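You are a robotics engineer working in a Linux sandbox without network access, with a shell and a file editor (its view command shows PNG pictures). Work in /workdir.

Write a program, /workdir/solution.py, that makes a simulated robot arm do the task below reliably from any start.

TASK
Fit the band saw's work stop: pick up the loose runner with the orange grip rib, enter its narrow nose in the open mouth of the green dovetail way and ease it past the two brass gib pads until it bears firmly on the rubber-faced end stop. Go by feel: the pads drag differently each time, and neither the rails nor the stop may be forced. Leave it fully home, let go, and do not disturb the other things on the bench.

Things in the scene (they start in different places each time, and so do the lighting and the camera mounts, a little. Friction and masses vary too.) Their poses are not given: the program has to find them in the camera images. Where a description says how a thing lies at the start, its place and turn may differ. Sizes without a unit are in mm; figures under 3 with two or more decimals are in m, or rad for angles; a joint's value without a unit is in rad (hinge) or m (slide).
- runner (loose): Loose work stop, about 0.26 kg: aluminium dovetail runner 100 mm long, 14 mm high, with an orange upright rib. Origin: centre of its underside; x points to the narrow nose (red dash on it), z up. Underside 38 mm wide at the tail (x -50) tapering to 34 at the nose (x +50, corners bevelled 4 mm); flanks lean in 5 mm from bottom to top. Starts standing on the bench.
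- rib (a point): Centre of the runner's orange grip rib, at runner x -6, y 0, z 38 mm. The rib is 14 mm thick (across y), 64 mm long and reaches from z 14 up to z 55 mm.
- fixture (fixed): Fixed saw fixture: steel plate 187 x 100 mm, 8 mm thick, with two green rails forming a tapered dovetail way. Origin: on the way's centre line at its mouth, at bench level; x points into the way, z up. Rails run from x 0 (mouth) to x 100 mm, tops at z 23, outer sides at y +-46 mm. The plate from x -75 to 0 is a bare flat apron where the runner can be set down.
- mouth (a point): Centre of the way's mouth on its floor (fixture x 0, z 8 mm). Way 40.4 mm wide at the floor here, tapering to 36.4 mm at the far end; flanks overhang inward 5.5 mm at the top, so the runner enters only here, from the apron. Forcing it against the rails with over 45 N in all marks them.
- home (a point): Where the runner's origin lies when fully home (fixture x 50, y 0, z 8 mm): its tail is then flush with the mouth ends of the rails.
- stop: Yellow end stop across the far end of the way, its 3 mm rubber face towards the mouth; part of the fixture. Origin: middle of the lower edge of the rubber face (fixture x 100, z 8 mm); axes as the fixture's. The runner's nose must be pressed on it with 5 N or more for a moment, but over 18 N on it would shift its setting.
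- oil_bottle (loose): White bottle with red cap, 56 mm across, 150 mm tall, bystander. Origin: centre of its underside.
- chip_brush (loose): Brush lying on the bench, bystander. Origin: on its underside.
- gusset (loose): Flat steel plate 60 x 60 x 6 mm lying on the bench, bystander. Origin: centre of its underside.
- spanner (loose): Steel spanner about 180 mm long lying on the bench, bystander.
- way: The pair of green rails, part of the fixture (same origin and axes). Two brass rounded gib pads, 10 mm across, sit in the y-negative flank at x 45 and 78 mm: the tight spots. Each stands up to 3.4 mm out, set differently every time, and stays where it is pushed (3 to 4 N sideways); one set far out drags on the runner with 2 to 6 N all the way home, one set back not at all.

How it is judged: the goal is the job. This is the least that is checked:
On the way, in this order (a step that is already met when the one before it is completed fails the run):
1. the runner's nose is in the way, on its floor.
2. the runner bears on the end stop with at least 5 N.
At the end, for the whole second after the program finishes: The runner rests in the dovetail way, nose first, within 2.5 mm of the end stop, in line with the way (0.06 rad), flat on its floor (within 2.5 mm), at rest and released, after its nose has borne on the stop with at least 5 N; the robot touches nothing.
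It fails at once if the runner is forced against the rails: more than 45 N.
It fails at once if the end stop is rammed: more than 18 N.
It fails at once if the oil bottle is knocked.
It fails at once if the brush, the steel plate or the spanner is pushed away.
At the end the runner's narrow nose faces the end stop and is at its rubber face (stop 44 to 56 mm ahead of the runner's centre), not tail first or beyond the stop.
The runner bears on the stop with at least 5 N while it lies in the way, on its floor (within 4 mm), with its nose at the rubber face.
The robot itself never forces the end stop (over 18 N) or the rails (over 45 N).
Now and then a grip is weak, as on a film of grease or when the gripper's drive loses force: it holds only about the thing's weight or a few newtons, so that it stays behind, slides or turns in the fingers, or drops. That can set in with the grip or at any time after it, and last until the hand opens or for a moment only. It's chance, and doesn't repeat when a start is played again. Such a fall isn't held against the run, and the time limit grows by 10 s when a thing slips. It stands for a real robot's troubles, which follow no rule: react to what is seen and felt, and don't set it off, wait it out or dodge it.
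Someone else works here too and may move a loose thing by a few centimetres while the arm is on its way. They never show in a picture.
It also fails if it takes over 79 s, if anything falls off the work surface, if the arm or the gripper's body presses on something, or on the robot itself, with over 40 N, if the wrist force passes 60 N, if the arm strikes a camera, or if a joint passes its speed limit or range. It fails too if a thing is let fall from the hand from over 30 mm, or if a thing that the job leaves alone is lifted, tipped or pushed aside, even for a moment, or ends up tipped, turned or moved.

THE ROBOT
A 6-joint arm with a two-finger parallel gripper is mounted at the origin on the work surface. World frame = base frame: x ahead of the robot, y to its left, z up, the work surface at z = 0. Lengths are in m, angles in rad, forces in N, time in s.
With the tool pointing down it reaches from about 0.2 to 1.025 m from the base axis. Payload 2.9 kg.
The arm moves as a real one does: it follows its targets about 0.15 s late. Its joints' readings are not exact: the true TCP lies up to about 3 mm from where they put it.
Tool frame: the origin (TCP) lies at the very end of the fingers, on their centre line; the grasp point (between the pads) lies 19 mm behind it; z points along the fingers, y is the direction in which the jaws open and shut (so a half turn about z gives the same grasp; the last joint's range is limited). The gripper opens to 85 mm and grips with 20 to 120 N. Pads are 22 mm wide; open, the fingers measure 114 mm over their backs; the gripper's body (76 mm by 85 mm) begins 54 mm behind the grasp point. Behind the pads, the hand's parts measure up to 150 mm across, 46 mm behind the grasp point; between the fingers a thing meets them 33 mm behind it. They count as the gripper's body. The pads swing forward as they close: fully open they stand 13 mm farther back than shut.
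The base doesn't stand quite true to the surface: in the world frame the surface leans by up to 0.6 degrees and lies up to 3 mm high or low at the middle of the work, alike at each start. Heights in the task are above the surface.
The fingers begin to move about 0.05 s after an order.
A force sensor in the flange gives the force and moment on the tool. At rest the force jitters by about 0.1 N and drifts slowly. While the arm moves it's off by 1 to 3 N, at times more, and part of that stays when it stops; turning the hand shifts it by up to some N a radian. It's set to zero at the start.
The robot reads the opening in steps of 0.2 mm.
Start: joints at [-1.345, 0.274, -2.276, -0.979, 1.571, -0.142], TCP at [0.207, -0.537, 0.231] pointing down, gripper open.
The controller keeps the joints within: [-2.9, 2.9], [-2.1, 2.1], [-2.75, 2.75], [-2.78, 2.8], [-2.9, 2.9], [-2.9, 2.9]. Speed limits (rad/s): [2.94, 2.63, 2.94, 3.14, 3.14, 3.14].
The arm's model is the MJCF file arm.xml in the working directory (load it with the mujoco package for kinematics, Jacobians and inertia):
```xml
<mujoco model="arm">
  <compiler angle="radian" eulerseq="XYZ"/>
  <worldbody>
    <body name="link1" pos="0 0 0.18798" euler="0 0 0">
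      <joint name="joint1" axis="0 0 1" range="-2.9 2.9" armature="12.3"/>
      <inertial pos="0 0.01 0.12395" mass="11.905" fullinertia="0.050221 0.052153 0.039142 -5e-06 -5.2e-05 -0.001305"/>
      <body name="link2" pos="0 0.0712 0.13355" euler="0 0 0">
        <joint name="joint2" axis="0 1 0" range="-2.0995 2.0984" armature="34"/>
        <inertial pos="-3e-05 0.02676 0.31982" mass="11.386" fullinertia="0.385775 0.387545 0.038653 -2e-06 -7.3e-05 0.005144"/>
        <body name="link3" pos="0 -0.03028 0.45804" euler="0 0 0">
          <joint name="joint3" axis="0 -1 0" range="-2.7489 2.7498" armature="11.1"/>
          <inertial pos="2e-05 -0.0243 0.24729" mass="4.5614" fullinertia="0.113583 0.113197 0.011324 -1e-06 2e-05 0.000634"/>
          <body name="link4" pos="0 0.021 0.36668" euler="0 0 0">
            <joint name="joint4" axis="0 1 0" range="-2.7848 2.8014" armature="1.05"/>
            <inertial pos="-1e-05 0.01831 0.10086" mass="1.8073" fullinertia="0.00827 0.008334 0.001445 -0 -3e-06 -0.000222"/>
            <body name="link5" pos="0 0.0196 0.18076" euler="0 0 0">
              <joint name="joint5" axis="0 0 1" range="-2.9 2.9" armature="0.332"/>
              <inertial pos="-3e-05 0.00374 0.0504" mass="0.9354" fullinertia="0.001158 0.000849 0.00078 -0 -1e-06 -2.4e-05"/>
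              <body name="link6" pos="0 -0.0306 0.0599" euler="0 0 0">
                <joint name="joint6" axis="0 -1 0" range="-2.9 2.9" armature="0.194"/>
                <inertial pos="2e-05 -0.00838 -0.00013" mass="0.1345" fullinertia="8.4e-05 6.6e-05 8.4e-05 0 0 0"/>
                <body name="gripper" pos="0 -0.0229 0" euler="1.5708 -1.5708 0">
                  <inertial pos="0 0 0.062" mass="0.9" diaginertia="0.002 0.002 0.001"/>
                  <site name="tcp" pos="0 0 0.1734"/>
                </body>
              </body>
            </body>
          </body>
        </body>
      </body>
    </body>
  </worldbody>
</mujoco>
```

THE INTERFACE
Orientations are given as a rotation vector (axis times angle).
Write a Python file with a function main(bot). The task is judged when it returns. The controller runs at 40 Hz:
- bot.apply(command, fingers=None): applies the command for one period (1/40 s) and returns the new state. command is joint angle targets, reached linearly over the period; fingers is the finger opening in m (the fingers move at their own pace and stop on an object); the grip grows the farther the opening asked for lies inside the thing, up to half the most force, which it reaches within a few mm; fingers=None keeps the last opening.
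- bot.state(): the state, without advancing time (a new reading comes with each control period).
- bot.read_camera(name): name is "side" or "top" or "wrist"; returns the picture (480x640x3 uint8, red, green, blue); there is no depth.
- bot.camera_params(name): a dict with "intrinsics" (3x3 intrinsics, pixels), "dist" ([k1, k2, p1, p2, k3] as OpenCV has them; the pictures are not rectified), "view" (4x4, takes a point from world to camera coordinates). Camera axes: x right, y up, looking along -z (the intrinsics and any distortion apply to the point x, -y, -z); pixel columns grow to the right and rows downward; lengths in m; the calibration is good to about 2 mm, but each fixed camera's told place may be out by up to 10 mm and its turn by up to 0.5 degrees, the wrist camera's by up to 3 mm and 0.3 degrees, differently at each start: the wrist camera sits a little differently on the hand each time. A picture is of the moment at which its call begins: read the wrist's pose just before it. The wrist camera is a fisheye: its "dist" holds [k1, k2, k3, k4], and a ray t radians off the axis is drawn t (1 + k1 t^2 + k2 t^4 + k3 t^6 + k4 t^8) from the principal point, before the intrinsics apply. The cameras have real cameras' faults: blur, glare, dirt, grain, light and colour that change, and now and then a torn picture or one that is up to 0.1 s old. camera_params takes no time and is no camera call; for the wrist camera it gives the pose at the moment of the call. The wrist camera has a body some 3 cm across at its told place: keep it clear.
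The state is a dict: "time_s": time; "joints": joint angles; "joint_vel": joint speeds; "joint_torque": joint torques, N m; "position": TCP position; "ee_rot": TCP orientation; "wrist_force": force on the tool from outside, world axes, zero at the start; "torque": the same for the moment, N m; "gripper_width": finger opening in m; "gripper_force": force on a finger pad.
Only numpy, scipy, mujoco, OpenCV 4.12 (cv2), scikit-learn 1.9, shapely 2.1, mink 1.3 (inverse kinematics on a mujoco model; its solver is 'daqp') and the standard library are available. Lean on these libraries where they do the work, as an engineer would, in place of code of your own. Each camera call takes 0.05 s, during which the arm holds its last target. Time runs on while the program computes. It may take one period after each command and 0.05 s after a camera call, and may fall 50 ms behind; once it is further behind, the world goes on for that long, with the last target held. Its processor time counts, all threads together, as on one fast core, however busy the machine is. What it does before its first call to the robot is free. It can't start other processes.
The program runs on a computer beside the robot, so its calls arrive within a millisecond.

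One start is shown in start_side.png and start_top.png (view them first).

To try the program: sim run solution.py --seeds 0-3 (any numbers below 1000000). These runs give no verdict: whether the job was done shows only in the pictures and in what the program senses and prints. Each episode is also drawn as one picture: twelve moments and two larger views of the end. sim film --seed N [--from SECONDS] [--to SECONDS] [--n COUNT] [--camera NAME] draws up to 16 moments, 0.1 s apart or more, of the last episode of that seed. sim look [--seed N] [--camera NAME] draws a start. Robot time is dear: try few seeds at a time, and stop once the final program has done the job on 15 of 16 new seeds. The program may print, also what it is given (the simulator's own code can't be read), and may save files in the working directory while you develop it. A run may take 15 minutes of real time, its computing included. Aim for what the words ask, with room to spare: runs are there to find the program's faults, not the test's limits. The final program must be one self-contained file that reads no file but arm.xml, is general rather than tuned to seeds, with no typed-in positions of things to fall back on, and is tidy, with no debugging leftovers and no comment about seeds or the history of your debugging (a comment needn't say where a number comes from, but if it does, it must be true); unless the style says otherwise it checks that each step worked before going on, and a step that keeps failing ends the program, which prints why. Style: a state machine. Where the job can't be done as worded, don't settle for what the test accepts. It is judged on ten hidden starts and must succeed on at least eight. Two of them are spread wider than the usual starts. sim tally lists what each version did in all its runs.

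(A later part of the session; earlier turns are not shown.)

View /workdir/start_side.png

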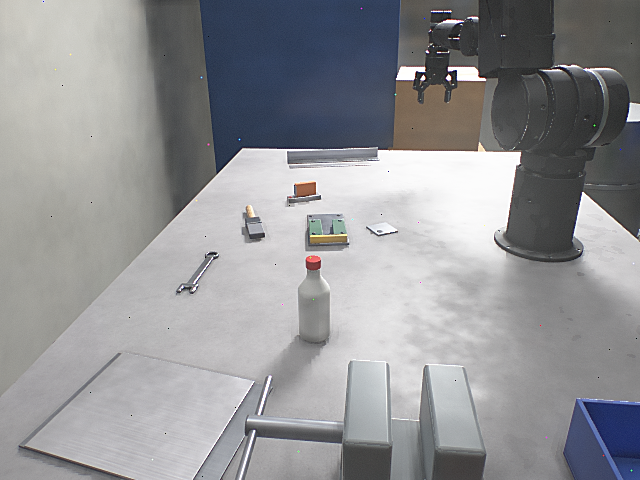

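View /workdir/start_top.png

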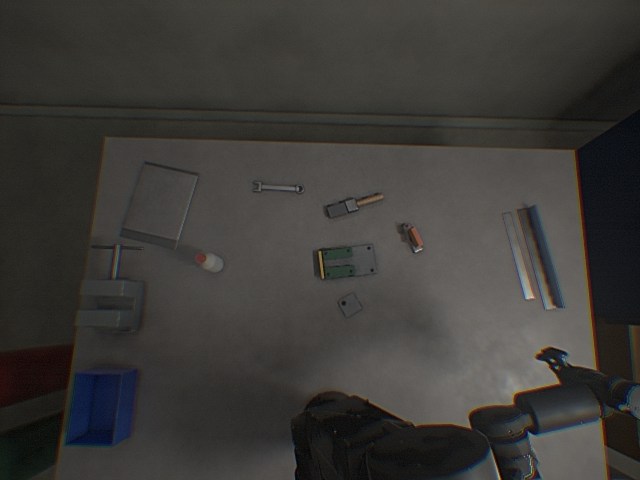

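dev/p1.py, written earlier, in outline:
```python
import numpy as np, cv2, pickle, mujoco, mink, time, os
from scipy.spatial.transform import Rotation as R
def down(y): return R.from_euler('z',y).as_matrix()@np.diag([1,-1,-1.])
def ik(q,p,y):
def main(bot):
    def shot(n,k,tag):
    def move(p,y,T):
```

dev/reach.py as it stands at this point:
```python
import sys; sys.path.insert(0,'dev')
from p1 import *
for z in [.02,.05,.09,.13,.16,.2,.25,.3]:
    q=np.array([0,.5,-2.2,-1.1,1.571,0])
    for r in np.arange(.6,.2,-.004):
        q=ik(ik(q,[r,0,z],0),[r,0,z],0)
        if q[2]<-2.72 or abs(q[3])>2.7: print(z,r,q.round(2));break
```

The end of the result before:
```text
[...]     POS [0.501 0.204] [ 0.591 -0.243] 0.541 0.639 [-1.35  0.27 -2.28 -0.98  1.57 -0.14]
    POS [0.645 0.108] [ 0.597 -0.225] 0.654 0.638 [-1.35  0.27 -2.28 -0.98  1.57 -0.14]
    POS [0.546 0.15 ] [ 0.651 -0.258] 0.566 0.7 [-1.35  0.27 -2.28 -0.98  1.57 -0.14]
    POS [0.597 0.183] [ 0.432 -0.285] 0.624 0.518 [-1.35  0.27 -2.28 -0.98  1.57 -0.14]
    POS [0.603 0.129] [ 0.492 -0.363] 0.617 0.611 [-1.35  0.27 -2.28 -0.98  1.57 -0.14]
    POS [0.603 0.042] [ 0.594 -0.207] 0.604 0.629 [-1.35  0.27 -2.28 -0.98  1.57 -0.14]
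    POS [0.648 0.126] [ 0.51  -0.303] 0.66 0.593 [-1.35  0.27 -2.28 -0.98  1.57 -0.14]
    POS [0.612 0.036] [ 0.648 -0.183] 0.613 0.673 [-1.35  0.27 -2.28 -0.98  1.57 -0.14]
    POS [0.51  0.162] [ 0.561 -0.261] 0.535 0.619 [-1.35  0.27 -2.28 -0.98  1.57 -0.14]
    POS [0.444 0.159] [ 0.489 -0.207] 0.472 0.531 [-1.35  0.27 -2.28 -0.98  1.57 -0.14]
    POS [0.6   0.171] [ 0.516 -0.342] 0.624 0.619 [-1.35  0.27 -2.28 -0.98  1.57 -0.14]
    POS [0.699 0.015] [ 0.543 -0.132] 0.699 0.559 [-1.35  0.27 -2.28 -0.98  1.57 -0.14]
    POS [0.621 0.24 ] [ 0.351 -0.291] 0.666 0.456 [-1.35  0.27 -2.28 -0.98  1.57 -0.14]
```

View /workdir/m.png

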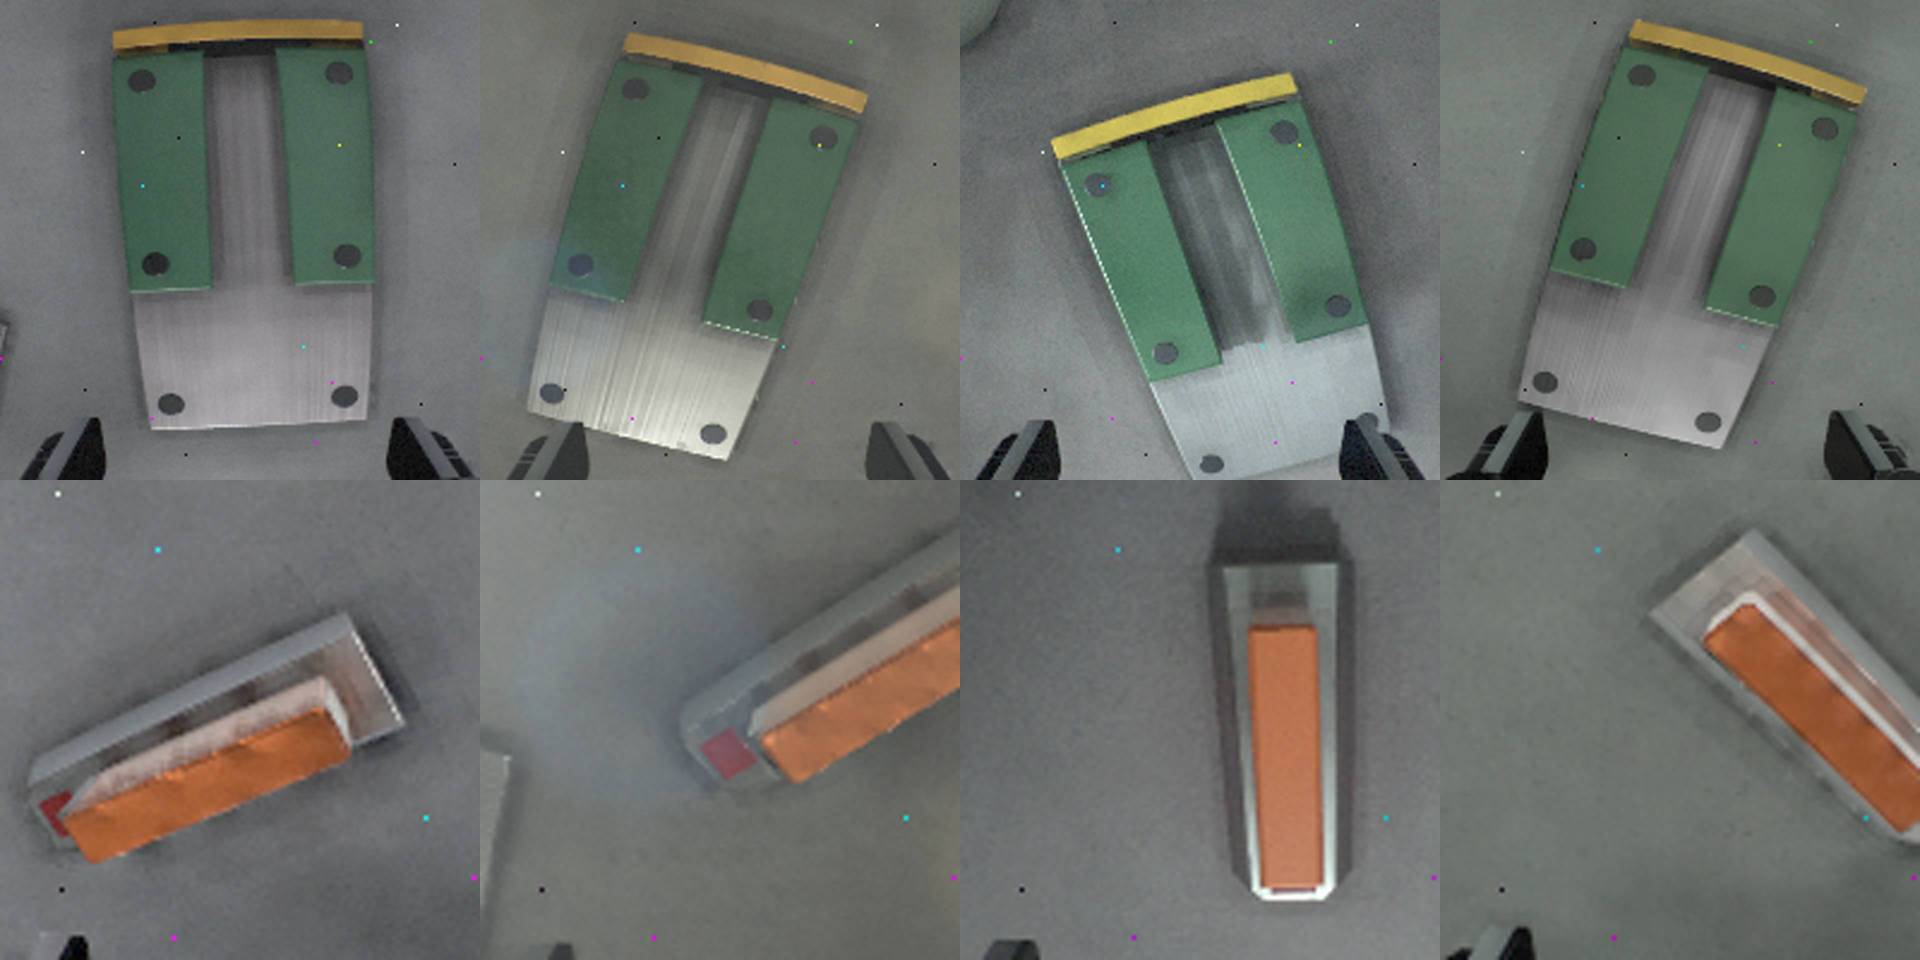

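```bash
cd /workdir; cat > dev/vis.py <<'E'
import cv2
import numpy as np
from scipy.optimize import least_squares

# ---------------------------------------------------------------- the parts
MM = 1e-3
RIB_X, RIB_TOP = -6 * MM, 55 * MM          # runner frame
DASH = np.array([39.0, 0.0, 14.0]) * MM    # centre of the red dash, runner frame
FLOOR, RAIL_TOP = 8 * MM, 23 * MM          # fixture frame
HOME_X = 50 * MM
RIB_FACE = np.array([[-38, -7], [26, -7], [26, 7], [-38, 7]]) * MM
RAIL_FACES = np.array([[[0, 14.7], [100, 12.7], [100, 46], [0, 46]],
                       [[0, -46], [100, -46], [100, -12.7], [0, -14.7]]]) * MM
STOP_FACE = np.array([[103, -46], [113, -46], [113, 46], [103, 46]]) * MM


# A pose is (x, y, z, yaw): everything here stands upright on the bench.
def wrap(angle):
    return (angle + np.pi) % (2 * np.pi) - np.pi


def rot_z(yaw):
    c, s = np.cos(yaw), np.sin(yaw)
    return np.array([[c, -s, 0], [s, c, 0], [0, 0, 1]])


def to_world(pose, points):
    return np.asarray(points) @ rot_z(pose[3]).T + pose[:3]


def to_local(pose, points):
    return (np.asarray(points) - pose[:3]) @ rot_z(pose[3])


def shifted(pose, x=0.0, y=0.0, z=0.0, yaw=0.0):
    """The pose moved along its own axes."""
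    return np.append(to_world(pose, [x, y, z]), pose[3] + yaw)


# ------------------------------------------------------------------- vision
def green(c):
    return c[..., 1] - (c[..., 0] + c[..., 2]) / 2


def yellow(c):
    return np.minimum(c[..., 0], c[..., 1]) - c[..., 2]


def warm(c):
    return c[..., 0] - c[..., 2]


def orange(c):
    r_g, g_b = c[..., 0] - c[..., 1], c[..., 1] - c[..., 2]
    return np.minimum(r_g - 0.4 * np.maximum(g_b, 0), 2 * g_b)


def red(c):
    return c[..., 0] - c[..., 1] - 1.5 * np.abs(c[..., 1] - c[..., 2])


class Picture:
    """A wrist picture, scaled so that the grey bench reads (1, 1, 1)."""

    def __init__(self, frames, params):
        a, b, c = frames
        median = np.maximum(np.minimum(a, b), np.minimum(np.maximum(a, b), c))
        bench = np.median(median[70:280:4, 150:490:4], axis=(0, 1))
        self.rgb = median * (1 / np.maximum(bench, 1)).astype(np.float32)
        self.view = np.diag([1, -1, -1]) @ np.asarray(params["view"])[:3]
        self.intrinsics = np.asarray(params["intrinsics"], float)
        self.dist = np.asarray(params["dist"], float)

    def project(self, points):
        rays = points.reshape(1, -1, 3) @ self.view[:, :3].T + self.view[:, 3]
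        flat = rays[..., :2] / np.maximum(rays[..., 2:], 1e-3)
        pixels = cv2.fisheye.distortPoints(flat, self.intrinsics, self.dist)
        return pixels.reshape(points.shape[:-1] + (2,))

    def sample(self, pixels):
        return cv2.remap(self.rgb, pixels.astype(np.float32), None, cv2.INTER_LINEAR)

    def plan(self, pose, half_x, half_y, step):
        """The level plane through a pose as seen from above: (points, colours), indexed [y, x]."""
        x, y = np.meshgrid(np.arange(-half_x, half_x, step), np.arange(-half_y, half_y, step))
        points = to_world(pose, np.dstack([x, y, np.zeros_like(x)]))
        return points, self.sample(self.project(points))


def stencil(faces, yaw, step, rim):
    """Filter giving the mean over the turned faces less the mean over a rim round them."""
    half = int((np.linalg.norm(faces, axis=-1).max() + rim) / step) + 1
    corners = (faces @ rot_z(yaw)[:2, :2].T / step + half) * 16
    inside = np.zeros((2 * half + 1,) * 2, np.uint8)
    cv2.fillPoly(inside, list(np.round(corners).astype(np.int32)), 1, shift=4)
    near = cv2.distanceTransform(1 - inside, cv2.DIST_L2, 3) <= rim / step
    around = near & (inside == 0)
    return (inside / inside.sum() - around / around.sum()).astype(np.float32)


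def outline(faces, z, spacing, sides=(0, 1, 2, 3)):
    """Points along some sides of anticlockwise faces, with their outward normals."""
    points, normals = [], []
    for face in faces:
        for i in sides:
            start, span = face[i], face[(i + 1) % 4] - face[i]
            length = np.linalg.norm(span)
            for along in np.linspace(3 * MM, length - 3 * MM, max(4, int(length / spacing))):
                points.append([*(start + span * along / length), z])
                normals.append([span[1] / length, -span[0] / length, 0])
    return np.array(points), np.array(normals)


def fit_outline(picture, colour, model, pose, reaches, height_sigma):
    """Pull a pose on to the colour's edges. Returns it and the share of the outline that fits."""
    points, normals = model
    first = pose = np.array(pose, float)
    sigma = np.array([0.05, 0.05, height_sigma, 1.0])
    rows = np.arange(len(points))
    for reach in reaches:
        offsets = np.linspace(-reach, reach, 41)
        lines = picture.project(to_world(pose, points[:, None] + offsets[:, None] * normals[:, None]))
        profile = cv2.GaussianBlur(colour(picture.sample(lines)), (0, 0), 2.0, sigmaY=0.5)
        fall = -np.gradient(profile, axis=1)
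        peak = fall[:, 1:-1].argmax(axis=1) + 1
        before, top, after = (fall[rows, peak + i] for i in (-1, 0, 1))
        fraction = np.clip((after - before) / (2 * (2 * top - before - after) + 1e-9), -0.5, 0.5)
        stride = lines[rows, peak + 1] - lines[rows, peak]
        edges = lines[rows, peak] + fraction[:, None] * stride
        tangent = picture.project(to_world(pose, points + np.cross(normals, [0, 0, MM]))) - lines[:, 20]
        across = tangent[:, ::-1] * [1, -1] / (np.linalg.norm(tangent, axis=1, keepdims=True) + 1e-9)
        strong = top > 0.35 * np.percentile(top, 75)

        def misses(p):
            return ((picture.project(to_world(p, points)) - edges) * across).sum(axis=1)

        pose = least_squares(lambda p: np.append(misses(p)[strong], (p - first) / sigma), pose,
                             loss="soft_l1", f_scale=0.4, x_scale=[MM, MM, MM, 0.02], max_nfev=12).x
    return pose, np.mean(strong & (np.abs(misses(pose)) < 1.2))


RAIL_OUTLINE = outline(RAIL_FACES, RAIL_TOP, 4 * MM)
RIB_OUTLINE = outline([RIB_FACE], RIB_TOP, 3 * MM)
BENCH_CENTRE, BENCH_HALF = np.array([0.55, -0.03, 0.0, 0.0]), (0.32, 0.50)


def search(points, layers, yaws, step, rim):
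    """Best (pose, score) for stencils laid on a plan; layers are (colour map, faces)."""
    best = (None, -np.inf)
    for yaw in yaws:
        score = np.min([cv2.filter2D(image, -1, stencil(faces, yaw, step, rim), borderType=cv2.BORDER_REPLICATE)
                        for image, faces in layers], axis=0)
        at = np.unravel_index(score.argmax(), score.shape)
        if score[at] > best[1]:
            best = (np.append(points[at], yaw), score[at])
    return best


def spot_fixture(picture):
    """Rough pose of the fixture: two green rails with the yellow stop across one end."""
    step, centre = 4 * MM, [HOME_X, 0]
    points, colours = picture.plan(shifted(BENCH_CENTRE, z=RAIL_TOP), *BENCH_HALF, step)
    layers = [(green(colours), RAIL_FACES - centre), (yellow(colours), STOP_FACE[None] - centre)]
    pose, score = search(points, layers, np.radians(np.arange(0, 360, 10)), step, 12 * MM)
    print('spotfix', score)
    if score < 0.04:
        return None
    pose = shifted(pose, x=-HOME_X, z=-RAIL_TOP)
    return fit_outline(picture, green, RAIL_OUTLINE, pose, (12 * MM, 8 * MM), 1 * MM)[0]


def measure_fixture(picture, guess):
    pose, share = fit_outline(picture, green, RAIL_OUTLINE, guess, (14 * MM, 6 * MM, 3 * MM), 20 * MM)
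    print('fix', share)
    return pose if share > 0.6 else None


def spot_rib(picture, centre, half, step):
    """Rough pose of the runner from its orange rib; nose and tail are not told apart."""
    points, colours = picture.plan(np.append(centre[:3] + [0, 0, RIB_TOP], 0), *half, step)
    layers = [(orange(colours), RIB_FACE[None] - [RIB_X, 0])]
    pose, score = search(points, layers, np.radians(np.arange(0, 180, 10)), step, 10 * MM)
    print('spotrib', score)
    return shifted(pose, x=-RIB_X, z=-RIB_TOP) if score > 0.05 else None


def find_dash(picture, pose, half_x, half_y):
    """World position of the red dash near where a runner pose puts it, and its contrast."""
    step = 0.5 * MM
    points, colours = picture.plan(shifted(pose, *DASH), half_x + 10 * MM, half_y + 10 * MM, step)
    image = cv2.GaussianBlur(np.maximum(red(colours), 0), (0, 0), 1.0)
    score = cv2.blur(image, (17, 17))[20:-20, 20:-20]
    row, column = np.unravel_index(score.argmax(), score.shape)
    window = np.s_[row:row + 41, column:column + 41]
    level = score[row, column]
    weights = np.clip(image[window] - 0.35 * level, 0, 0.3 * level) + 1e-9
    return np.average(points[window].reshape(-1, 3), axis=0, weights=weights.ravel()), level
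E
cat > dev/t1.py <<'E'
import sys,pickle,glob,time; sys.path.insert(0,'dev')
from vis import *
np.set_printoptions(precision=4,suppress=True)
for f in sorted(glob.glob('data/a_*')):
    log,_=pickle.load(open(f,'rb')); print(f)
    def pic(tag):
        L=[l for l in log if l[0]==tag]; return Picture([l[4] for l in L],L[1][3])
    t=time.time();p=pic('survey');F=spot_fixture(p);print(F,time.time()-t)
    r=spot_rib(p,BENCH_CENTRE,BENCH_HALF,.004);print(r,time.time()-t)
    for tag in ['fix_hi','fix_lo']:
        t=time.time();print(tag,measure_fixture(pic(tag),F),time.time()-t)
    for tag in ['run_hi','run_lo']:
        p=pic(tag);t=time.time();g=spot_rib(p,r,(.1,.1),.002)
        g,sh=fit_outline(p,warm,RIB_OUTLINE,g,(.006,.003),.02);print(tag,g,sh,time.time()-t)
        for gg in (g,shifted(g,x=2*RIB_X,yaw=np.pi)):
            d,l=find_dash(p,gg,.005,.004);print('   ',to_local(gg,d)*1000,l)
E
python dev/t1.py
cat > dev/reach.py <<'E'
import sys; sys.path.insert(0,'dev')
from p1 import *
def sol(q,p,y):
    for i in range(15): q=ik(q,p,y)
    return q
for z in [.02,.12,.35]:
  for r in [.3,.36,.42,.46,.5,.53,.55]:
    print(z,r,sol(np.array([0,1.,-1.3,2.3,-1.571,0]),[r,0,z],np.pi).round(2))
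qa=sol(np.array([0,.5,-2.2,-1.1,1.571,0]),[.45,0,.35],0);qb=sol(np.array([0,1.,-1.3,2.3,-1.571,0]),[.4,0,.35],np.pi)
for u in np.linspace(0,1,9):
    cfg.update(qa+(qb-qa)*u);print(cfg.q.round(2),cfg.data.site_xpos[0].round(2),cfg.data.xpos[4].round(2),cfg.data.xpos[6].round(2))
E
python dev/reach.py
```

```text
data/a_489_570.pkl
spotfix 0.15629067
[0.4898 0.078  0.0015 1.6245] 0.15877056121826172
spotrib 0.27771166
[ 0.5639 -0.3204  0.      1.9199] 0.19476532936096191
fix 1.0
fix_hi [0.4905 0.0772 0.0024 1.6232] 0.01059865951538086
fix 1.0
fix_lo [0.4908 0.0774 0.0022 1.6225] 0.009912490844726562
spotrib 0.40191472
run_hi [ 0.551  -0.3013 -0.0002  2.0243] 1.0 0.02023458480834961
    [43.8373  0.0326 14.    ] 0.49521524
    [30.3271  2.7931 14.    ] 0.032513507
spotrib 0.3742583
run_lo [ 0.5517 -0.3018  0.0013  2.0264] 1.0 0.02035355567932129
    [44.6066 -0.9331 14.    ] 0.33442223
    [30.6879  0.6247 14.    ] 0.035605792
data/a_558_579.pkl
spotfix 0.0808146
[0.5313 0.0268 0.     1.2791] 0.15410709381103516
spotrib 0.3493398
[ 0.5661 -0.1454  0.      2.2689] 0.1878199577331543
fix 1.0
fix_hi [0.5349 0.0262 0.0006 1.2786] 0.009876728057861328
fix 1.0
fix_lo [0.5349 0.0263 0.001  1.2781] 0.008901119232177734
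spotrib 0.37995678
run_hi [ 0.5843 -0.1532 -0.0017  2.1857] 1.0 0.020000219345092773
    [42.7246  0.5495 14.    ] 0.49158126
    [27.8932 -4.622  14.    ] 0.045170993
spotrib 0.37822375
run_lo [ 0.5846 -0.1528 -0.0005  2.1913] 0.96 0.019521474838256836
    [40.9056  1.9282 14.    ] 0.23849148
    [28.4551 -5.5034 14.    ] 0.072409004
data/a_585_387.pkl
spotfix 0.13550451
[0.6062 0.1853 0.0013 1.8771] 0.1500229835510254
spotrib 0.39093626
[ 0.4079 -0.221   0.      0.1745] 0.18403363227844238
fix 0.8461538461538461
fix_hi [0.603  0.1939 0.0003 1.8816] 0.01006460189819336
fix 0.8384615384615385
fix_lo [0.6034 0.1939 0.0011 1.8818] 0.00975799560546875
spotrib 0.51224923
run_hi [ 0.4066 -0.2216 -0.0046  0.0451] 1.0 0.019409656524658203
    [43.3584  2.5914 14.    ] 0.0071507995
    [42.236   0.0001 14.    ] 0.48100606
spotrib 0.5540861
run_lo [ 0.4071 -0.2214 -0.      0.0406] 1.0 0.018976449966430664
    [40.27    2.9206 14.    ] 0.0049963184
    [40.1472  0.0114 14.    ] 0.306127
data/a_630_552.pkl
spotfix 0.14378114
[ 0.6214  0.0851 -0.0001  1.2728] 0.15343427658081055
spotrib 0.23159818
[ 0.5546 -0.3061  0.      0.6981] 0.18729448318481445
fix 1.0
fix_hi [ 0.6227  0.0858 -0.001   1.2763] 0.009128093719482422
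fix 0.9923076923076923
fix_lo [ 0.6229  0.086  -0.0014  1.2749] 0.008910179138183594
spotrib 0.4539087
run_hi [ 0.5555 -0.3061 -0.0056  0.738 ] 1.0 0.019840002059936523
    [31.0081 -4.2338 14.    ] 0.08404175
    [41.5536 -1.4    14.    ] 0.47601822
spotrib 0.4364561
run_lo [ 0.556  -0.3059 -0.0038  0.7382] 1.0 0.019010543823242188
    [30.8923 -1.722  14.    ] 0.07739937
    [41.181  -1.7936 14.    ] 0.3442434
0.02 0.3 [-0.28  0.97 -1.75  2.   -1.57 -0.28]
0.02 0.36 [-0.23  1.03 -1.54  2.14 -1.57 -0.23]
0.02 0.42 [-0.2   1.12 -1.31  2.29 -1.57 -0.2 ]
0.02 0.46 [-0.18  1.18 -1.13  2.4  -1.57 -0.18]
0.02 0.5 [-0.16  1.26 -0.93  2.52 -1.57 -0.16]
0.02 0.53 [-0.15  1.34 -0.75  2.63 -1.57 -0.15]
0.02 0.55 [-0.15  1.4  -0.6   2.71 -1.57 -0.15]
0.12 0.3 [-0.28  0.78 -1.76  2.18 -1.57 -0.28]
0.12 0.36 [-0.23  0.86 -1.55  2.3  -1.57 -0.23]
0.12 0.42 [-0.2   0.96 -1.32  2.43 -1.57 -0.2 ]
0.12 0.46 [-0.18  1.03 -1.15  2.53 -1.57 -0.18]
0.12 0.5 [-0.16  1.12 -0.95  2.64 -1.57 -0.16]
0.12 0.53 [-0.15  1.2  -0.77  2.74 -1.57 -0.15]
0.12 0.55 [-0.15  1.25 -0.66  2.8  -1.57 -0.15]
0.35 0.3 [-0.28  0.45 -1.57  2.7  -1.57 -0.28]
0.35 0.36 [-0.23  0.57 -1.36  2.78 -1.57 -0.23]
0.35 0.42 [-0.2   0.68 -1.23  2.8  -1.57 -0.2 ]
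0.35 0.46 [-0.19  0.74 -1.16  2.8  -1.57 -0.19]
0.35 0.5 [-0.18  0.79 -1.1   2.8  -1.57 -0.18]
0.35 0.53 [-0.18  0.83 -1.05  2.8  -1.57 -0.18]
0.35 0.55 [-0.18  0.85 -1.03  2.8  -1.57 -0.18]
[-0.18 -0.25 -2.36 -0.54  1.57 -0.18] [0.45 0.   0.35] [0.21 0.02 0.58] [0.45 0.   0.55]
[-0.19 -0.14 -2.22 -0.12  1.18 -0.19] [ 0.39 -0.08  0.31] [0.26 0.01 0.59] [ 0.47 -0.02  0.48]
[-0.19 -0.02 -2.08  0.3   0.79 -0.19] [ 0.35 -0.15  0.32] [0.32 0.   0.61] [ 0.47 -0.03  0.42]
[-0.19  0.09 -1.95  0.71  0.39 -0.19] [ 0.35 -0.2   0.36] [ 0.37 -0.01  0.61] [ 0.45 -0.03  0.39]
[-0.2   0.2  -1.81  1.13 -0.   -0.2 ] [ 0.39 -0.23  0.37] [ 0.43 -0.02  0.61] [ 0.42 -0.03  0.37]
[-0.2   0.31 -1.67  1.55 -0.39 -0.2 ] [ 0.43 -0.22  0.35] [ 0.48 -0.03  0.61] [ 0.4  -0.03  0.38]
[-0.2   0.42 -1.54  1.97 -0.79 -0.2 ] [ 0.45 -0.17  0.32] [ 0.53 -0.05  0.6 ] [ 0.38 -0.02  0.41]
[-0.21  0.53 -1.4   2.38 -1.18 -0.21] [ 0.42 -0.09  0.3 ] [ 0.58 -0.06  0.59] [ 0.37 -0.01  0.47]
[-0.21  0.65 -1.26  2.8  -1.57 -0.21] [0.39 0.   0.34] [ 0.62 -0.07  0.57] [0.39 0.   0.53]
```

```bash
cd /workdir; python - <<'E'
import re
v=open('dev/vis.py').read()
v=re.sub(r"\n *print\(.*\)","",v)
v=v[v.index('# ---------------------------------------------------------------- the parts'):].replace('39.0, 0.0','41.5, 0.0')
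v=v.replace("BENCH_CENTRE, BENCH_HALF","RIB_SIDES = outline([RIB_FACE], RIB_TOP, 3 * MM, sides=(0, 2))\nBENCH_CENTRE, BENCH_HALF",1)
head='''"""Fit the band saw's work stop: slide the runner into the dovetail way, up to the end stop.

The wrist camera finds the parts; the floor of the way, its flanks and the stop are found by feel.
"""
import cv2
import mink
import mujoco
import numpy as np
from scipy.optimize import least_squares
from scipy.spatial.transform import Rotation

'''
tail='''

def measure_runner_from_above(picture, guess):
    """Runner pose from a view straight down on its rib; yaw is NaN if the dash does not show."""
    pose = spot_rib(picture, guess, (0.09, 0.09), 2 * MM)
    if pose is None:
        return None
    pose, share = fit_outline(picture, warm, RIB_OUTLINE, pose, (6 * MM, 3 * MM), 20 * MM)
    if share < 0.6:
        return None
    ends = [pose, shifted(pose, x=2 * RIB_X, yaw=np.pi)]
    levels = [find_dash(picture, end, 3 * MM, 2 * MM)[1] for end in ends]
    pose = ends[np.argmax(levels)]
    if max(levels) < max(DASH_CONTRAST, 2 * min(levels)):
        pose[3] = np.nan
    return pose


def measure_runner_from_nose(picture, guess):
    """Runner pose from a view over its nose: the rib's sides give its line, the dash its place on it."""
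    pose = spot_rib(picture, guess, (0.08, 0.07), 2 * MM)
    if pose is None:
        return None
    if np.cos(pose[3] - guess[3]) < 0:
        pose = shifted(pose, x=2 * RIB_X, yaw=np.pi)
    for reach in (6 * MM, 3 * MM):
        pose, share = fit_outline(picture, warm, RIB_SIDES, pose, (reach,), 0.01 * MM)
        dash, level = find_dash(picture, pose, 18 * MM, 4 * MM)
        pose = shifted(pose, x=to_local(pose, dash)[0] - DASH[0])
    return pose if share > 0.5 and level > DASH_CONTRAST else None


# ---------------------------------------------------------------------- arm
PERIOD = 1 / 40
OPEN, AJAR, SHUT = 0.085, 0.050, 0.0
TURN_LIMIT = 2.83                # rad of the last joint that are used
SHOULDER_OFFSET = 0.082          # the arm's plane passes this far from the base axis
# The wrist points away from the base (FAR) or is folded back towards it (NEAR).
FAR, NEAR = 1, -1
REACH = {FAR: (0.443, 0.95), NEAR: (0.25, 0.535)}
FOLD_RADIUS = {FAR: 0.45, NEAR: 0.36}
FOLD_SEED = {FAR: [0, 0, -2.4, -0.8, np.pi / 2, 0], NEAR: [0, 0.6, -1.5, 2.6, -np.pi / 2, 0]}
SAFE_Z = 0.28                    # TCP height that clears everything on the bench


class Failure(Exception):
    """The job cannot go on."""


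def radius(pose):
    return np.hypot(pose[0], pose[1])


def bearing(pose):
    return np.arctan2(pose[1], pose[0])


def smooth_steps(duration):
    u = np.linspace(0, 1, int(duration / PERIOD) + 2)[1:]
    return u ** 3 * (10 - 15 * u + 6 * u * u)


def dead_band(value, low, high):
    return value - np.clip(value, low, high)


class Arm:
    """Moves the downward-pointing hand by poses; a hand pose's x axis points to the wrist camera."""

    def __init__(self, bot):
        self.bot = bot
        model = mujoco.MjModel.from_xml_path("arm.xml")
        model.jnt_range[:] *= 0.993
        self.kinematics = mink.Configuration(model)
        self.limits = [mink.ConfigurationLimit(model)]
        self.task = mink.FrameTask("tcp", "site", position_cost=1.0, orientation_cost=1.0)
        self.state = bot.state()
        self.joints = np.array(self.state["joints"])
        self.posture = FAR if self.joints[4] > 0 else NEAR
        self.target = self.pose

    @property
    def pose(self):
        x_axis = Rotation.from_rotvec(self.state["ee_rot"]).apply([1, 0, 0])
        return np.append(self.state["position"], np.arctan2(x_axis[1], x_axis[0]))

    @property
    def force(self):
        return np.array(self.state["wrist_force"])

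    def solve(self, pose, seed, iterations):
        turn = mink.SO3.from_matrix(rot_z(pose[3]) @ np.diag([1, -1, -1]))
        self.task.set_target(mink.SE3.from_rotation_and_translation(turn, pose[:3]))
        self.kinematics.update(np.array(seed, float))
        for _ in range(iterations):
            velocity = mink.solve_ik(self.kinematics, [self.task], 1.0, "daqp", 1e-6, limits=self.limits)
            self.kinematics.integrate_inplace(velocity, 1.0)
        if np.linalg.norm(self.task.compute_error(self.kinematics)) > 0.02:
            raise Failure(f"the hand cannot reach {np.round(pose, 3)}")
        return self.kinematics.q.copy()

    def step(self, pose=None, fingers=None):
        if pose is not None:
            self.joints = self.solve(pose, self.joints, 2)
            self.target = pose
        self.state = self.bot.apply(self.joints, fingers)

    def neutral_yaw(self, pose):
        """Hand yaw at a place with the last joint in the middle of its range."""
        heading = bearing(pose) - np.arcsin(SHOULDER_OFFSET / radius(pose))
        return heading if self.posture == FAR else heading + np.pi

    def turn(self, pose):
        return wrap(pose[3] - self.neutral_yaw(pose))

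    def within_turn(self, pose):
        """The pose, its yaw cut back to what the last joint can do."""
        return np.append(pose[:3], self.neutral_yaw(pose) + np.clip(self.turn(pose), -TURN_LIMIT, TURN_LIMIT))

    def reaches(self, poses, posture):
        low, high = REACH[posture]
        return all(low <= radius(pose) <= high for pose in poses)

    def move(self, goal, speed=0.3, fingers=None, abort=None):
        """Sweep round the base to a pose at a peak speed. False if abort() stopped it short."""
        start, end = (np.array([radius(p), bearing(p), p[2], self.turn(p)])
                      for p in (self.target, self.within_turn(goal)))
        distance, turn = np.linalg.norm(goal[:3] - self.target[:3]), abs(end[3] - start[3])
        duration = max(1.875 * distance / speed, 1.875 * turn / 2.0, 2.2 * distance ** 0.5, 0.9 * turn ** 0.5, 0.25)
        for u in smooth_steps(duration):
            r, angle, z, twist = start + u * (end - start)
            place = [r * np.cos(angle), r * np.sin(angle), z]
            self.step(np.append(place, self.neutral_yaw(place) + twist), fingers)
            if abort is not None and abort():
                self.halt()
                return False
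        self.wait(0.2)
        return True

    def halt(self):
        """Drop the distance by which the target leads the hand."""
        self.step(self.pose)

    def wait(self, seconds, fingers=None):
        for _ in range(round(seconds / PERIOD)):
            self.step(fingers=fingers)

    def rest_force(self):
        readings = []
        for _ in range(8):
            self.step()
            readings.append(self.force)
        return np.mean(readings, axis=0)

    def feeler(self, limit):
        """A test for the force having changed by more than a limit from what it is now."""
        start = self.force
        return lambda: np.linalg.norm(self.force - start) > limit

    def fold_pose(self):
        place = [FOLD_RADIUS[self.posture], -0.05, SAFE_Z]
        return np.append(place, self.neutral_yaw(place))

    def take_posture(self, posture):
        """Fold or unfold the wrist, high over the bench."""
        if posture == self.posture:
            return
        pose = self.fold_pose()
        rise = self.target.copy()
        rise[:2] *= FOLD_RADIUS[self.posture] / radius(rise)
        rise[2] = SAFE_Z
        self.move(rise, 0.5)
        self.move(pose, 0.5)
        self.posture = posture
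        pose = self.fold_pose()
        start, end = self.joints, self.solve(pose, FOLD_SEED[posture], 12)
        for u in smooth_steps(2.9):
            self.joints = start + u * (end - start)
            self.step()
        self.target = pose

    def look(self):
        """A picture taken at rest; the median of three frames rejects a torn one."""
        for _ in range(24):
            self.step()
            if np.abs(self.state["joint_vel"]).max() < 0.004:
                break
        self.wait(0.05)
        params = self.bot.camera_params("wrist")
        return Picture([self.bot.read_camera("wrist") for _ in range(3)], params)

    def camera_offset(self):
        """The wrist camera's place in the hand frame."""
        view = np.asarray(self.bot.camera_params("wrist")["view"])
        return to_local(self.pose, np.linalg.inv(view)[:3, 3])


# ---------------------------------------------------------------------- job
GRIP = np.array([RIB_X, 0, 23 * MM])   # TCP in the runner frame: the finger ends clear the rails
APRON_X = -57 * MM                     # runner origin when set down, nose just short of the mouth
CARRY_Z = 40 * MM                      # lift: over the flat things, yet low enough to land upright
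CREEP_ZONE = 7 * MM                    # the last of the way, taken slowly
PRESS = 10.5                           # N on the stop, between the 5 needed and the 18 allowed
JAM = 20.0                             # N of push that the gib pads cannot account for
MAX_VISITS = 6


class Job:
    """The state machine: each state is a method that returns the next one."""

    def __init__(self, bot):
        self.arm = Arm(bot)
        self.camera = self.arm.camera_offset()
        self.fixture = None      # poses as last seen
        self.runner = None
        self.held = None         # the runner's origin in the hand frame, as the camera sees it
        self.way_posture = FAR
        self.pressed = False
        self.reason = ""         # why the last step had to be repeated

    def run(self):
        state, visits = self.survey, {}
        while state is not None:
            name = state.__name__
            visits[name] = visits.get(name, 0) + 1
            if visits[name] > MAX_VISITS:
                raise Failure(f"step '{name}' keeps failing: {self.reason}")
            self.report(name)
            state = state()

    def report(self, text):
        print(f"{self.arm.state['time_s']:5.1f} s  {text}")

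    def retry(self, state, reason):
        self.reason = reason
        self.report(f"  {reason}")
        return state

    # -- what is where
    def held_runner(self):
        return shifted(self.arm.pose, *self.held)

    def hand_for(self, runner):
        return shifted(runner, *-self.held)

    def in_fixture(self, runner):
        return np.append(to_local(self.fixture, runner[:3]), wrap(runner[3] - self.fixture[3]))

    def entered(self, runner):
        x, y, z, yaw = self.in_fixture(runner)
        return -52 * MM < x < 60 * MM and abs(y) < 8 * MM and z < FLOOR + 7 * MM and abs(yaw) < 0.25

    def see_held(self, picture):
        """Where the dash puts the runner's origin in the hand frame, or None if it does not show."""
        dash, level = find_dash(picture, self.held_runner(), 25 * MM, 6 * MM)
        return to_local(self.arm.pose, dash) - DASH if level > DASH_CONTRAST else None

    def slipped(self, seen):
        return seen is None or np.linalg.norm(seen - self.held) > 2 * MM

    def rib_in_fingers(self):
        return abs(self.arm.state["gripper_width"] - 14 * MM) < 3.5 * MM

    # -- shared motions
    def rise(self, height):
        if self.arm.target[2] < height:
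            self.arm.move(shifted(self.arm.target, z=height - self.arm.target[2]), 0.2, OPEN)

    def let_go(self):
        self.arm.wait(0.6, OPEN)
        self.rise(0.10)

    def shut_fingers(self):
        """Close on the rib, giving way sideways in case the rails hold the runner."""
        arm = self.arm
        zero, widths = arm.rest_force(), []
        for _ in range(80):
            side = ((arm.force - zero) @ rot_z(arm.target[3]))[1]
            arm.step(shifted(arm.target, y=np.clip(0.5 * MM * dead_band(side, -4, 4), -0.01, 0.01) * PERIOD), SHUT)
            widths.append(arm.state["gripper_width"])
            if len(widths) > 12 and np.ptp(widths[-10:]) < 0.3 * MM:
                break
        return self.rib_in_fingers()

    # -- states
    def survey(self):
        """Find both parts roughly from high above the bench."""
        arm = self.arm
        tries = self.surveys = getattr(self, "surveys", -1) + 1
        arm.move(shifted(arm.fold_pose(), y=0.06 * (tries % 3) * (-1) ** tries), 0.5, OPEN)
        picture = arm.look()
        if self.fixture is None:
            self.fixture = spot_fixture(picture)
        self.runner = spot_rib(picture, BENCH_CENTRE, BENCH_HALF, 4 * MM)
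        if self.fixture is None or self.runner is None:
            return self.retry(self.survey, "the fixture or the runner is not to be seen")
        stroke = [shifted(self.fixture, x=x) for x in np.linspace(-0.075, HOME_X, 6)]
        self.way_posture = FAR if arm.reaches(stroke, FAR) else NEAR
        return self.inspect_runner

    def pick_posture(self):
        reachable = self.arm.reaches([shifted(self.runner, *GRIP)], self.way_posture)
        return self.way_posture if reachable else -self.way_posture

    def inspect_runner(self):
        """Look straight down on the rib for the runner's pose and which end is its nose."""
        arm = self.arm
        if not arm.reaches([self.runner], arm.posture) or arm.posture != self.way_posture:
            arm.take_posture(self.pick_posture())
        rib = to_world(self.runner, [RIB_X, 0, 0])
        for _ in range(3):
            view = np.append(rib + [0, 0, 0.095], bearing(rib) + np.pi / 2)
            arm.move(shifted(view, *-self.camera[:2]), 0.45, OPEN)
            runner = measure_runner_from_above(arm.look(), self.runner)
            if runner is None:
                return self.retry(self.survey, "the runner is not where it was")
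            if np.isfinite(runner[3]):
                self.runner = runner
                return self.approach
            rib = runner[:3]
        return self.retry(self.survey, "the red dash does not show")

    def approach(self):
        """Straddle the rib, camera over the nose, looking again in case the runner has been moved."""
        arm = self.arm
        for height in (60 * MM, 0):
            for _ in range(4):
                goal = shifted(self.runner, *GRIP + [0, 0, height])
                if not arm.reaches([goal], arm.posture):
                    self.rise(0.10)
                    arm.take_posture(-arm.posture)
                    return self.retry(self.inspect_runner, "the runner needs the other wrist posture")
                if not arm.move(goal, 0.3 if height else 0.08, OPEN, None if height else arm.feeler(8.0)):
                    self.rise(0.10)
                    return self.retry(self.inspect_runner, "the fingers met something")
                runner = measure_runner_from_nose(arm.look(), self.runner)
                if runner is None:
                    self.rise(0.10)
                    return self.retry(self.inspect_runner, "lost sight of the runner's nose")
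                moved = np.linalg.norm(runner[:3] - self.runner[:3]) + 0.04 * abs(wrap(runner[3] - self.runner[3]))
                self.runner = runner
                if moved < (6 * MM if height else 2.5 * MM):
                    break
        return self.grip

    def grip(self):
        arm = self.arm
        self.held = to_local(arm.pose, self.runner[:3])
        seen = self.see_held(arm.look()) if self.shut_fingers() else None
        if seen is None or np.any(np.abs(seen + GRIP)[:2] > [9 * MM, 6 * MM]):
            self.let_go()
            return self.retry(self.inspect_runner, "the fingers did not close on the middle of the rib")
        self.held = seen
        return self.insert if self.entered(self.held_runner()) else self.lift

    def lift(self):
        """Raise the runner and see that it came along."""
        arm = self.arm
        start = arm.target
        arm.move(shifted(start, z=15 * MM), 0.05)
        if self.rib_in_fingers() and not self.slipped(self.see_held(arm.look())):
            arm.move(shifted(start, z=CARRY_Z), 0.1)
            return self.carry
        arm.move(start, 0.03, abort=arm.feeler(6.0))
        self.let_go()
        return self.retry(self.inspect_runner, "the runner slipped on lifting")

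    def carry(self):
        """Bring the runner over the apron."""
        arm = self.arm
        goal = self.hand_for(shifted(self.fixture, x=APRON_X - 5 * MM, z=CARRY_Z))
        if arm.posture != self.way_posture:
            arm.take_posture(self.way_posture)
            arm.move(shifted(goal, z=0.06), 0.4)
        bumped = arm.feeler(18.0)
        arm.move(goal, 0.25, abort=lambda: bumped() or not self.rib_in_fingers())
        if not self.rib_in_fingers():
            self.runner = self.held_runner()
            self.runner[2] = self.fixture[2]
            self.let_go()
            return self.retry(self.inspect_runner, "the runner was dropped")
        if bumped():
            arm.move(shifted(arm.target, z=25 * MM), 0.1)
            return self.retry(self.carry, "the runner met something on the way")
        return self.set_down

    def set_down(self):
        """Line the runner up with the way, both seen in one picture, and lower it until it touches."""
        arm = self.arm
        picture = arm.look()
        fixture, seen = measure_fixture(picture, self.fixture), self.see_held(picture)
        if fixture is None:
            arm.move(shifted(arm.target, x=4 * MM, z=4 * MM))
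            return self.retry(self.set_down, "the rails are not clear in the picture")
        self.fixture = fixture
        slipped = self.slipped(seen)
        if seen is not None:
            self.held = seen
        goal = self.hand_for(shifted(fixture, x=APRON_X, z=FLOOR))
        arm.move(np.array([goal[0], goal[1], arm.target[2], goal[3]]), 0.05)
        if not slipped:
            slipped = not arm.move(shifted(goal, z=5 * MM), 0.04, abort=arm.feeler(7.0))
        zero = arm.rest_force()
        while arm.force[2] - zero[2] < 3.5 and arm.target[2] > goal[2] - 5 * MM and self.rib_in_fingers():
            near = arm.target[2] < goal[2] + 5 * MM
            arm.step(shifted(arm.target, z=-(3.5 if near else 7) * MM * PERIOD))
        arm.halt()
        self.zero = zero
        height = arm.pose[2] - goal[2]
        print('touch',height,self.held,fixture)
        if slipped or abs(height) > 4 * MM or not self.rib_in_fingers():
            return self.retry(self.regrip, "the runner has slipped in the fingers")
        self.held[2] -= height
        seen = self.see_held(arm.look())
        if self.slipped(seen):
            return self.retry(self.regrip, "the runner slipped on touching down")
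        self.held = seen
        return self.insert

    def regrip(self):
        """With the runner standing on the fixture, open the hand and take the rib afresh."""
        arm = self.arm
        arm.wait(0.6, OPEN)
        guess = self.held_runner()
        guess[2] = self.fixture[2] + FLOOR
        self.runner = measure_runner_from_nose(arm.look(), guess)
        if self.runner is None or not self.entered(shifted(self.runner, x=15 * MM)):
            self.runner = guess
            self.rise(0.10)
            return self.retry(self.inspect_runner, "the runner is off the way's line")
        arm.move(shifted(self.runner, *GRIP + [0, -self.held[1], 0]), 0.05, AJAR, arm.feeler(8.0))
        self.zero = None
        return self.grip

    def slide(self, speed, zero):
        """One period along the way, yielding sideways and in height. Returns the resistance."""
        arm = self.arm
        force = (arm.force - zero) @ rot_z(self.fixture[3])
        side = 0.3 * MM * dead_band(force[1], -5.0, 5.0)
        up = 0.3 * MM * dead_band(force[2], -1.0, 4.0)
        motion = np.append(speed, np.clip([side, up], -3 * MM, 3 * MM)) * PERIOD
        arm.step(shifted(arm.target, *motion))
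        return -force[0]

    def to_go(self):
        return HOME_X - self.in_fixture(self.held_runner())[0]

    def insert(self):
        """Ease the runner through the mouth and past the gib pads, in stages, watching the grip."""
        arm = self.arm
        if getattr(self, "zero", None) is None:
            self.zero = arm.rest_force()
        for mark in (90 * MM, 60 * MM, 35 * MM, CREEP_ZONE + 5 * MM):
            if self.to_go() < mark + MM:
                continue
            resistance = speed = 0.0
            while self.to_go() > mark:
                top = 7 * MM if self.to_go() > 92 * MM else 14 * MM
                eased = np.interp(resistance, [10, JAM], [top, 2 * MM])
                speed = min(speed + 1.5 * MM, eased, 3 * MM + 3 * (self.to_go() - mark))
                resistance = self.slide(speed, self.zero)
                if resistance > JAM:
                    arm.halt()
                    arm.move(shifted(arm.target, x=-4 * MM), 0.02)
                    return self.retry(self.regrip, "the runner jams")
            if self.slipped(self.see_held(arm.look())):
                return self.retry(self.regrip, "the runner slides in the fingers")
        return self.press

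    def press(self):
        """Creep up to the stop and bear on it with PRESS newtons over the drag of the pads."""
        arm = self.arm
        drags = []
        while self.to_go() > 4 * MM:
            drags.append(self.slide(3 * MM, self.zero))
            if drags[-1] > JAM:
                return self.retry(self.regrip, "the runner jams")
        drag = np.median(drags[-20:])
        bearing_force, firm = 0.0, 0
        while firm < 12:
            speed = np.clip(0.15 * MM * (PRESS - bearing_force), -MM, 1.5 * MM)
            bearing_force = self.slide(speed, self.zero) - drag
            firm = firm + 1 if bearing_force > PRESS - 1.5 else 0
            if self.to_go() < -5 * MM:
                return self.retry(self.regrip, "the stop was not felt")
        self.report(f"  {bearing_force:.1f} N on the stop over {drag:.1f} N of drag, {self.to_go() / MM:.1f} mm from where it was seen")
        self.pressed = True
        return self.release

    def release(self):
        arm = self.arm
        arm.move(shifted(arm.target, x=-0.3 * MM), 0.01)
        self.runner = self.held_runner()
        self.let_go()
        return self.verify

    def verify(self):
        """See from above that the runner has stayed home."""
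        arm = self.arm
        view = shifted(self.fixture, x=HOME_X + RIB_X, z=0.10)
        arm.move(shifted(view, *-self.camera[:2]), 0.2)
        picture = arm.look()
        fixture = measure_fixture(picture, self.fixture)
        runner = measure_runner_from_nose(picture, self.runner)
        if fixture is None or runner is None:
            return self.retry(self.verify, "the result is not clear in the picture")
        self.fixture, self.runner = fixture, runner
        x, y, _, yaw = self.in_fixture(runner)
        if abs(HOME_X - x) > 2 * MM or abs(yaw) > 0.05:
            return self.retry(self.approach, f"the runner is {(HOME_X - x) / MM:.1f} mm short of home")
        self.report(f"done: gap {(HOME_X - x) / MM:.1f} mm, off line {y / MM:.1f} mm and {yaw:.3f} rad")
        return None


def main(bot):
    try:
        Job(bot).run()
    except Failure as failure:
        print(f"Stopped: {failure}")
'''
v=v.replace("FLOOR, RAIL_TOP","DASH_CONTRAST = 0.1                        # least redness that counts as the dash\nFLOOR, RAIL_TOP",1)
open('solution.py','w').write(head+v.rstrip('\n')+'\n'+tail)
E
cat > dev/mk.sh <<'E'
#!/bin/sh
cat solution.py dev/rec.py $1 > dev/run.py
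E
cat > dev/rec.py <<'E'

import pickle as _pk
_main=main
LOG=dict(states=[],pics=[],ev=[])
_rep=Job.report
def _r(self,t):
    LOG['ev'].append((self.arm.state['time_s'],t,*[None if a is None else a.copy() for a in (self.fixture,self.runner,self.held)]));_rep(self,t)
Job.report=_r
class _B:
    def __init__(s,b): s.b=b
    def apply(s,q,f=None):
        r=s.b.apply(q,f);LOG['states'].append((np.array(q),f,r));return r
    def state(s): return s.b.state()
    def camera_params(s,n): s.p=s.b.camera_params(n);return s.p
    def read_camera(s,n):
        i=s.b.read_camera(n);LOG['pics'].append((LOG['states'][-1][2],s.p,i));return i
def main(bot):
    np.set_printoptions(precision=4,suppress=True)
    key='%05d'%(abs(hash(round(float(bot.camera_params('top')['view'][0][3]),6)))%100000);print('log',key)
    try:_main(_B(bot))
    finally:_pk.dump(LOG,open(f'data/r_{key}.pkl','wb'))
E
sh dev/mk.sh; sim run dev/run.py --seeds 2-3
```

```text
seed 2: ran (41.33 s, 0.23 s of it while the program computed)
  peaks (forces smoothed over 0.04 s; joint_speed as a share of its limit): {'wrist_N': 1.39, 'joint_speed': 0.62}; upsets: ['runner was moved 19 mm at 3.8 s']
  printed:
    log 07592
      0.0 s  survey
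      2.4 s  inspect_runner
      5.1 s  approach
      9.7 s    lost sight of the runner's nose
      9.7 s  inspect_runner
     11.2 s  approach
     15.7 s    lost sight of the runner's nose
     15.7 s  inspect_runner
     17.2 s  approach
     21.8 s    lost sight of the runner's nose
     21.8 s  inspect_runner
     23.2 s  approach
     27.9 s    lost sight of the runner's nose
     27.9 s  inspect_runner
     29.4 s  approach
     33.9 s    lost sight of the runner's nose
     33.9 s  inspect_runner
     35.4 s  approach
     40.0 s    lost sight of the runner's nose
    Stopped: step 'inspect_runner' keeps failing: lost sight of the runner's nose
seed 3: stopped at 59.24 s: the program stopped with an error, or used up its computing time (59.24 s, 0.14 s of it while the program computed)
  peaks (forces smoothed over 0.04 s; joint_speed as a share of its limit): {'wrist_N': 26.02, 'joint_speed': 0.62}; upsets: ['runner was moved 25 mm at 3.5 s']
  printed:
    Traceback (most recent call last):
      File "/workdir/dev/run.py", line 743, in main
        finally:_pk.dump(LOG,open(f'data/r_{key}.pkl','wb'))
                ~~~~~~~~^^^^^^^^^^^^^^^^^^^^^^^^^^^^^^^^^^^^
    OSError: [Errno 27] File too large
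    log 48832
      0.0 s  survey
      2.4 s  inspect_runner
      5.0 s  approach
      7.4 s    lost sight of the runner's nose
      7.4 s  inspect_runner
      8.9 s  approach
     11.2 s    lost sight of the runner's nose
     11.2 s  inspect_runner
     12.7 s  approach
     15.1 s    lost sight of the runner's nose
     15.1 s  inspect_runner
     16.6 s  approach
     18.9 s    lost sight of the runner's nose
     18.9 s  inspect_runner
     20.4 s  approach
     23.9 s  grip
     25.1 s  lift
     27.0 s  carry
     29.7 s  set_down
    touch -0.0029166267460077333 [ 0.0044 -0.0004 -0.0234] [0.491  0.0774 0.002  1.623 ]
     34.5 s  insert
     44.9 s  press
     52.3 s    9.8 N on the stop over 3.5 N of drag, -0.7 mm from where it was seen
     52.3 s  release
     54.3 s  verify
     55.6 s    the result is not clear in the picture
     55.6 s  verify
     56.3 s    the result is not clear in the picture
     56.3 s  verify
     57.0 s    the result is not clear in the picture
     57.0 s  verify
     57.7 s    the result is not clear in the picture
     57.7 s  verify
     58.4 s    the result is not clear in the picture
     58.4 s  verify
     59.1 s    the result is not clear in the picture
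    Stopped: step 'verify' keeps failing: the result is not clear in the picture
seed 2 drawn, picture: /workdir/pics/film_31_2.png
seed 3 drawn, picture: /workdir/pics/film_31_3.png
2 run
```

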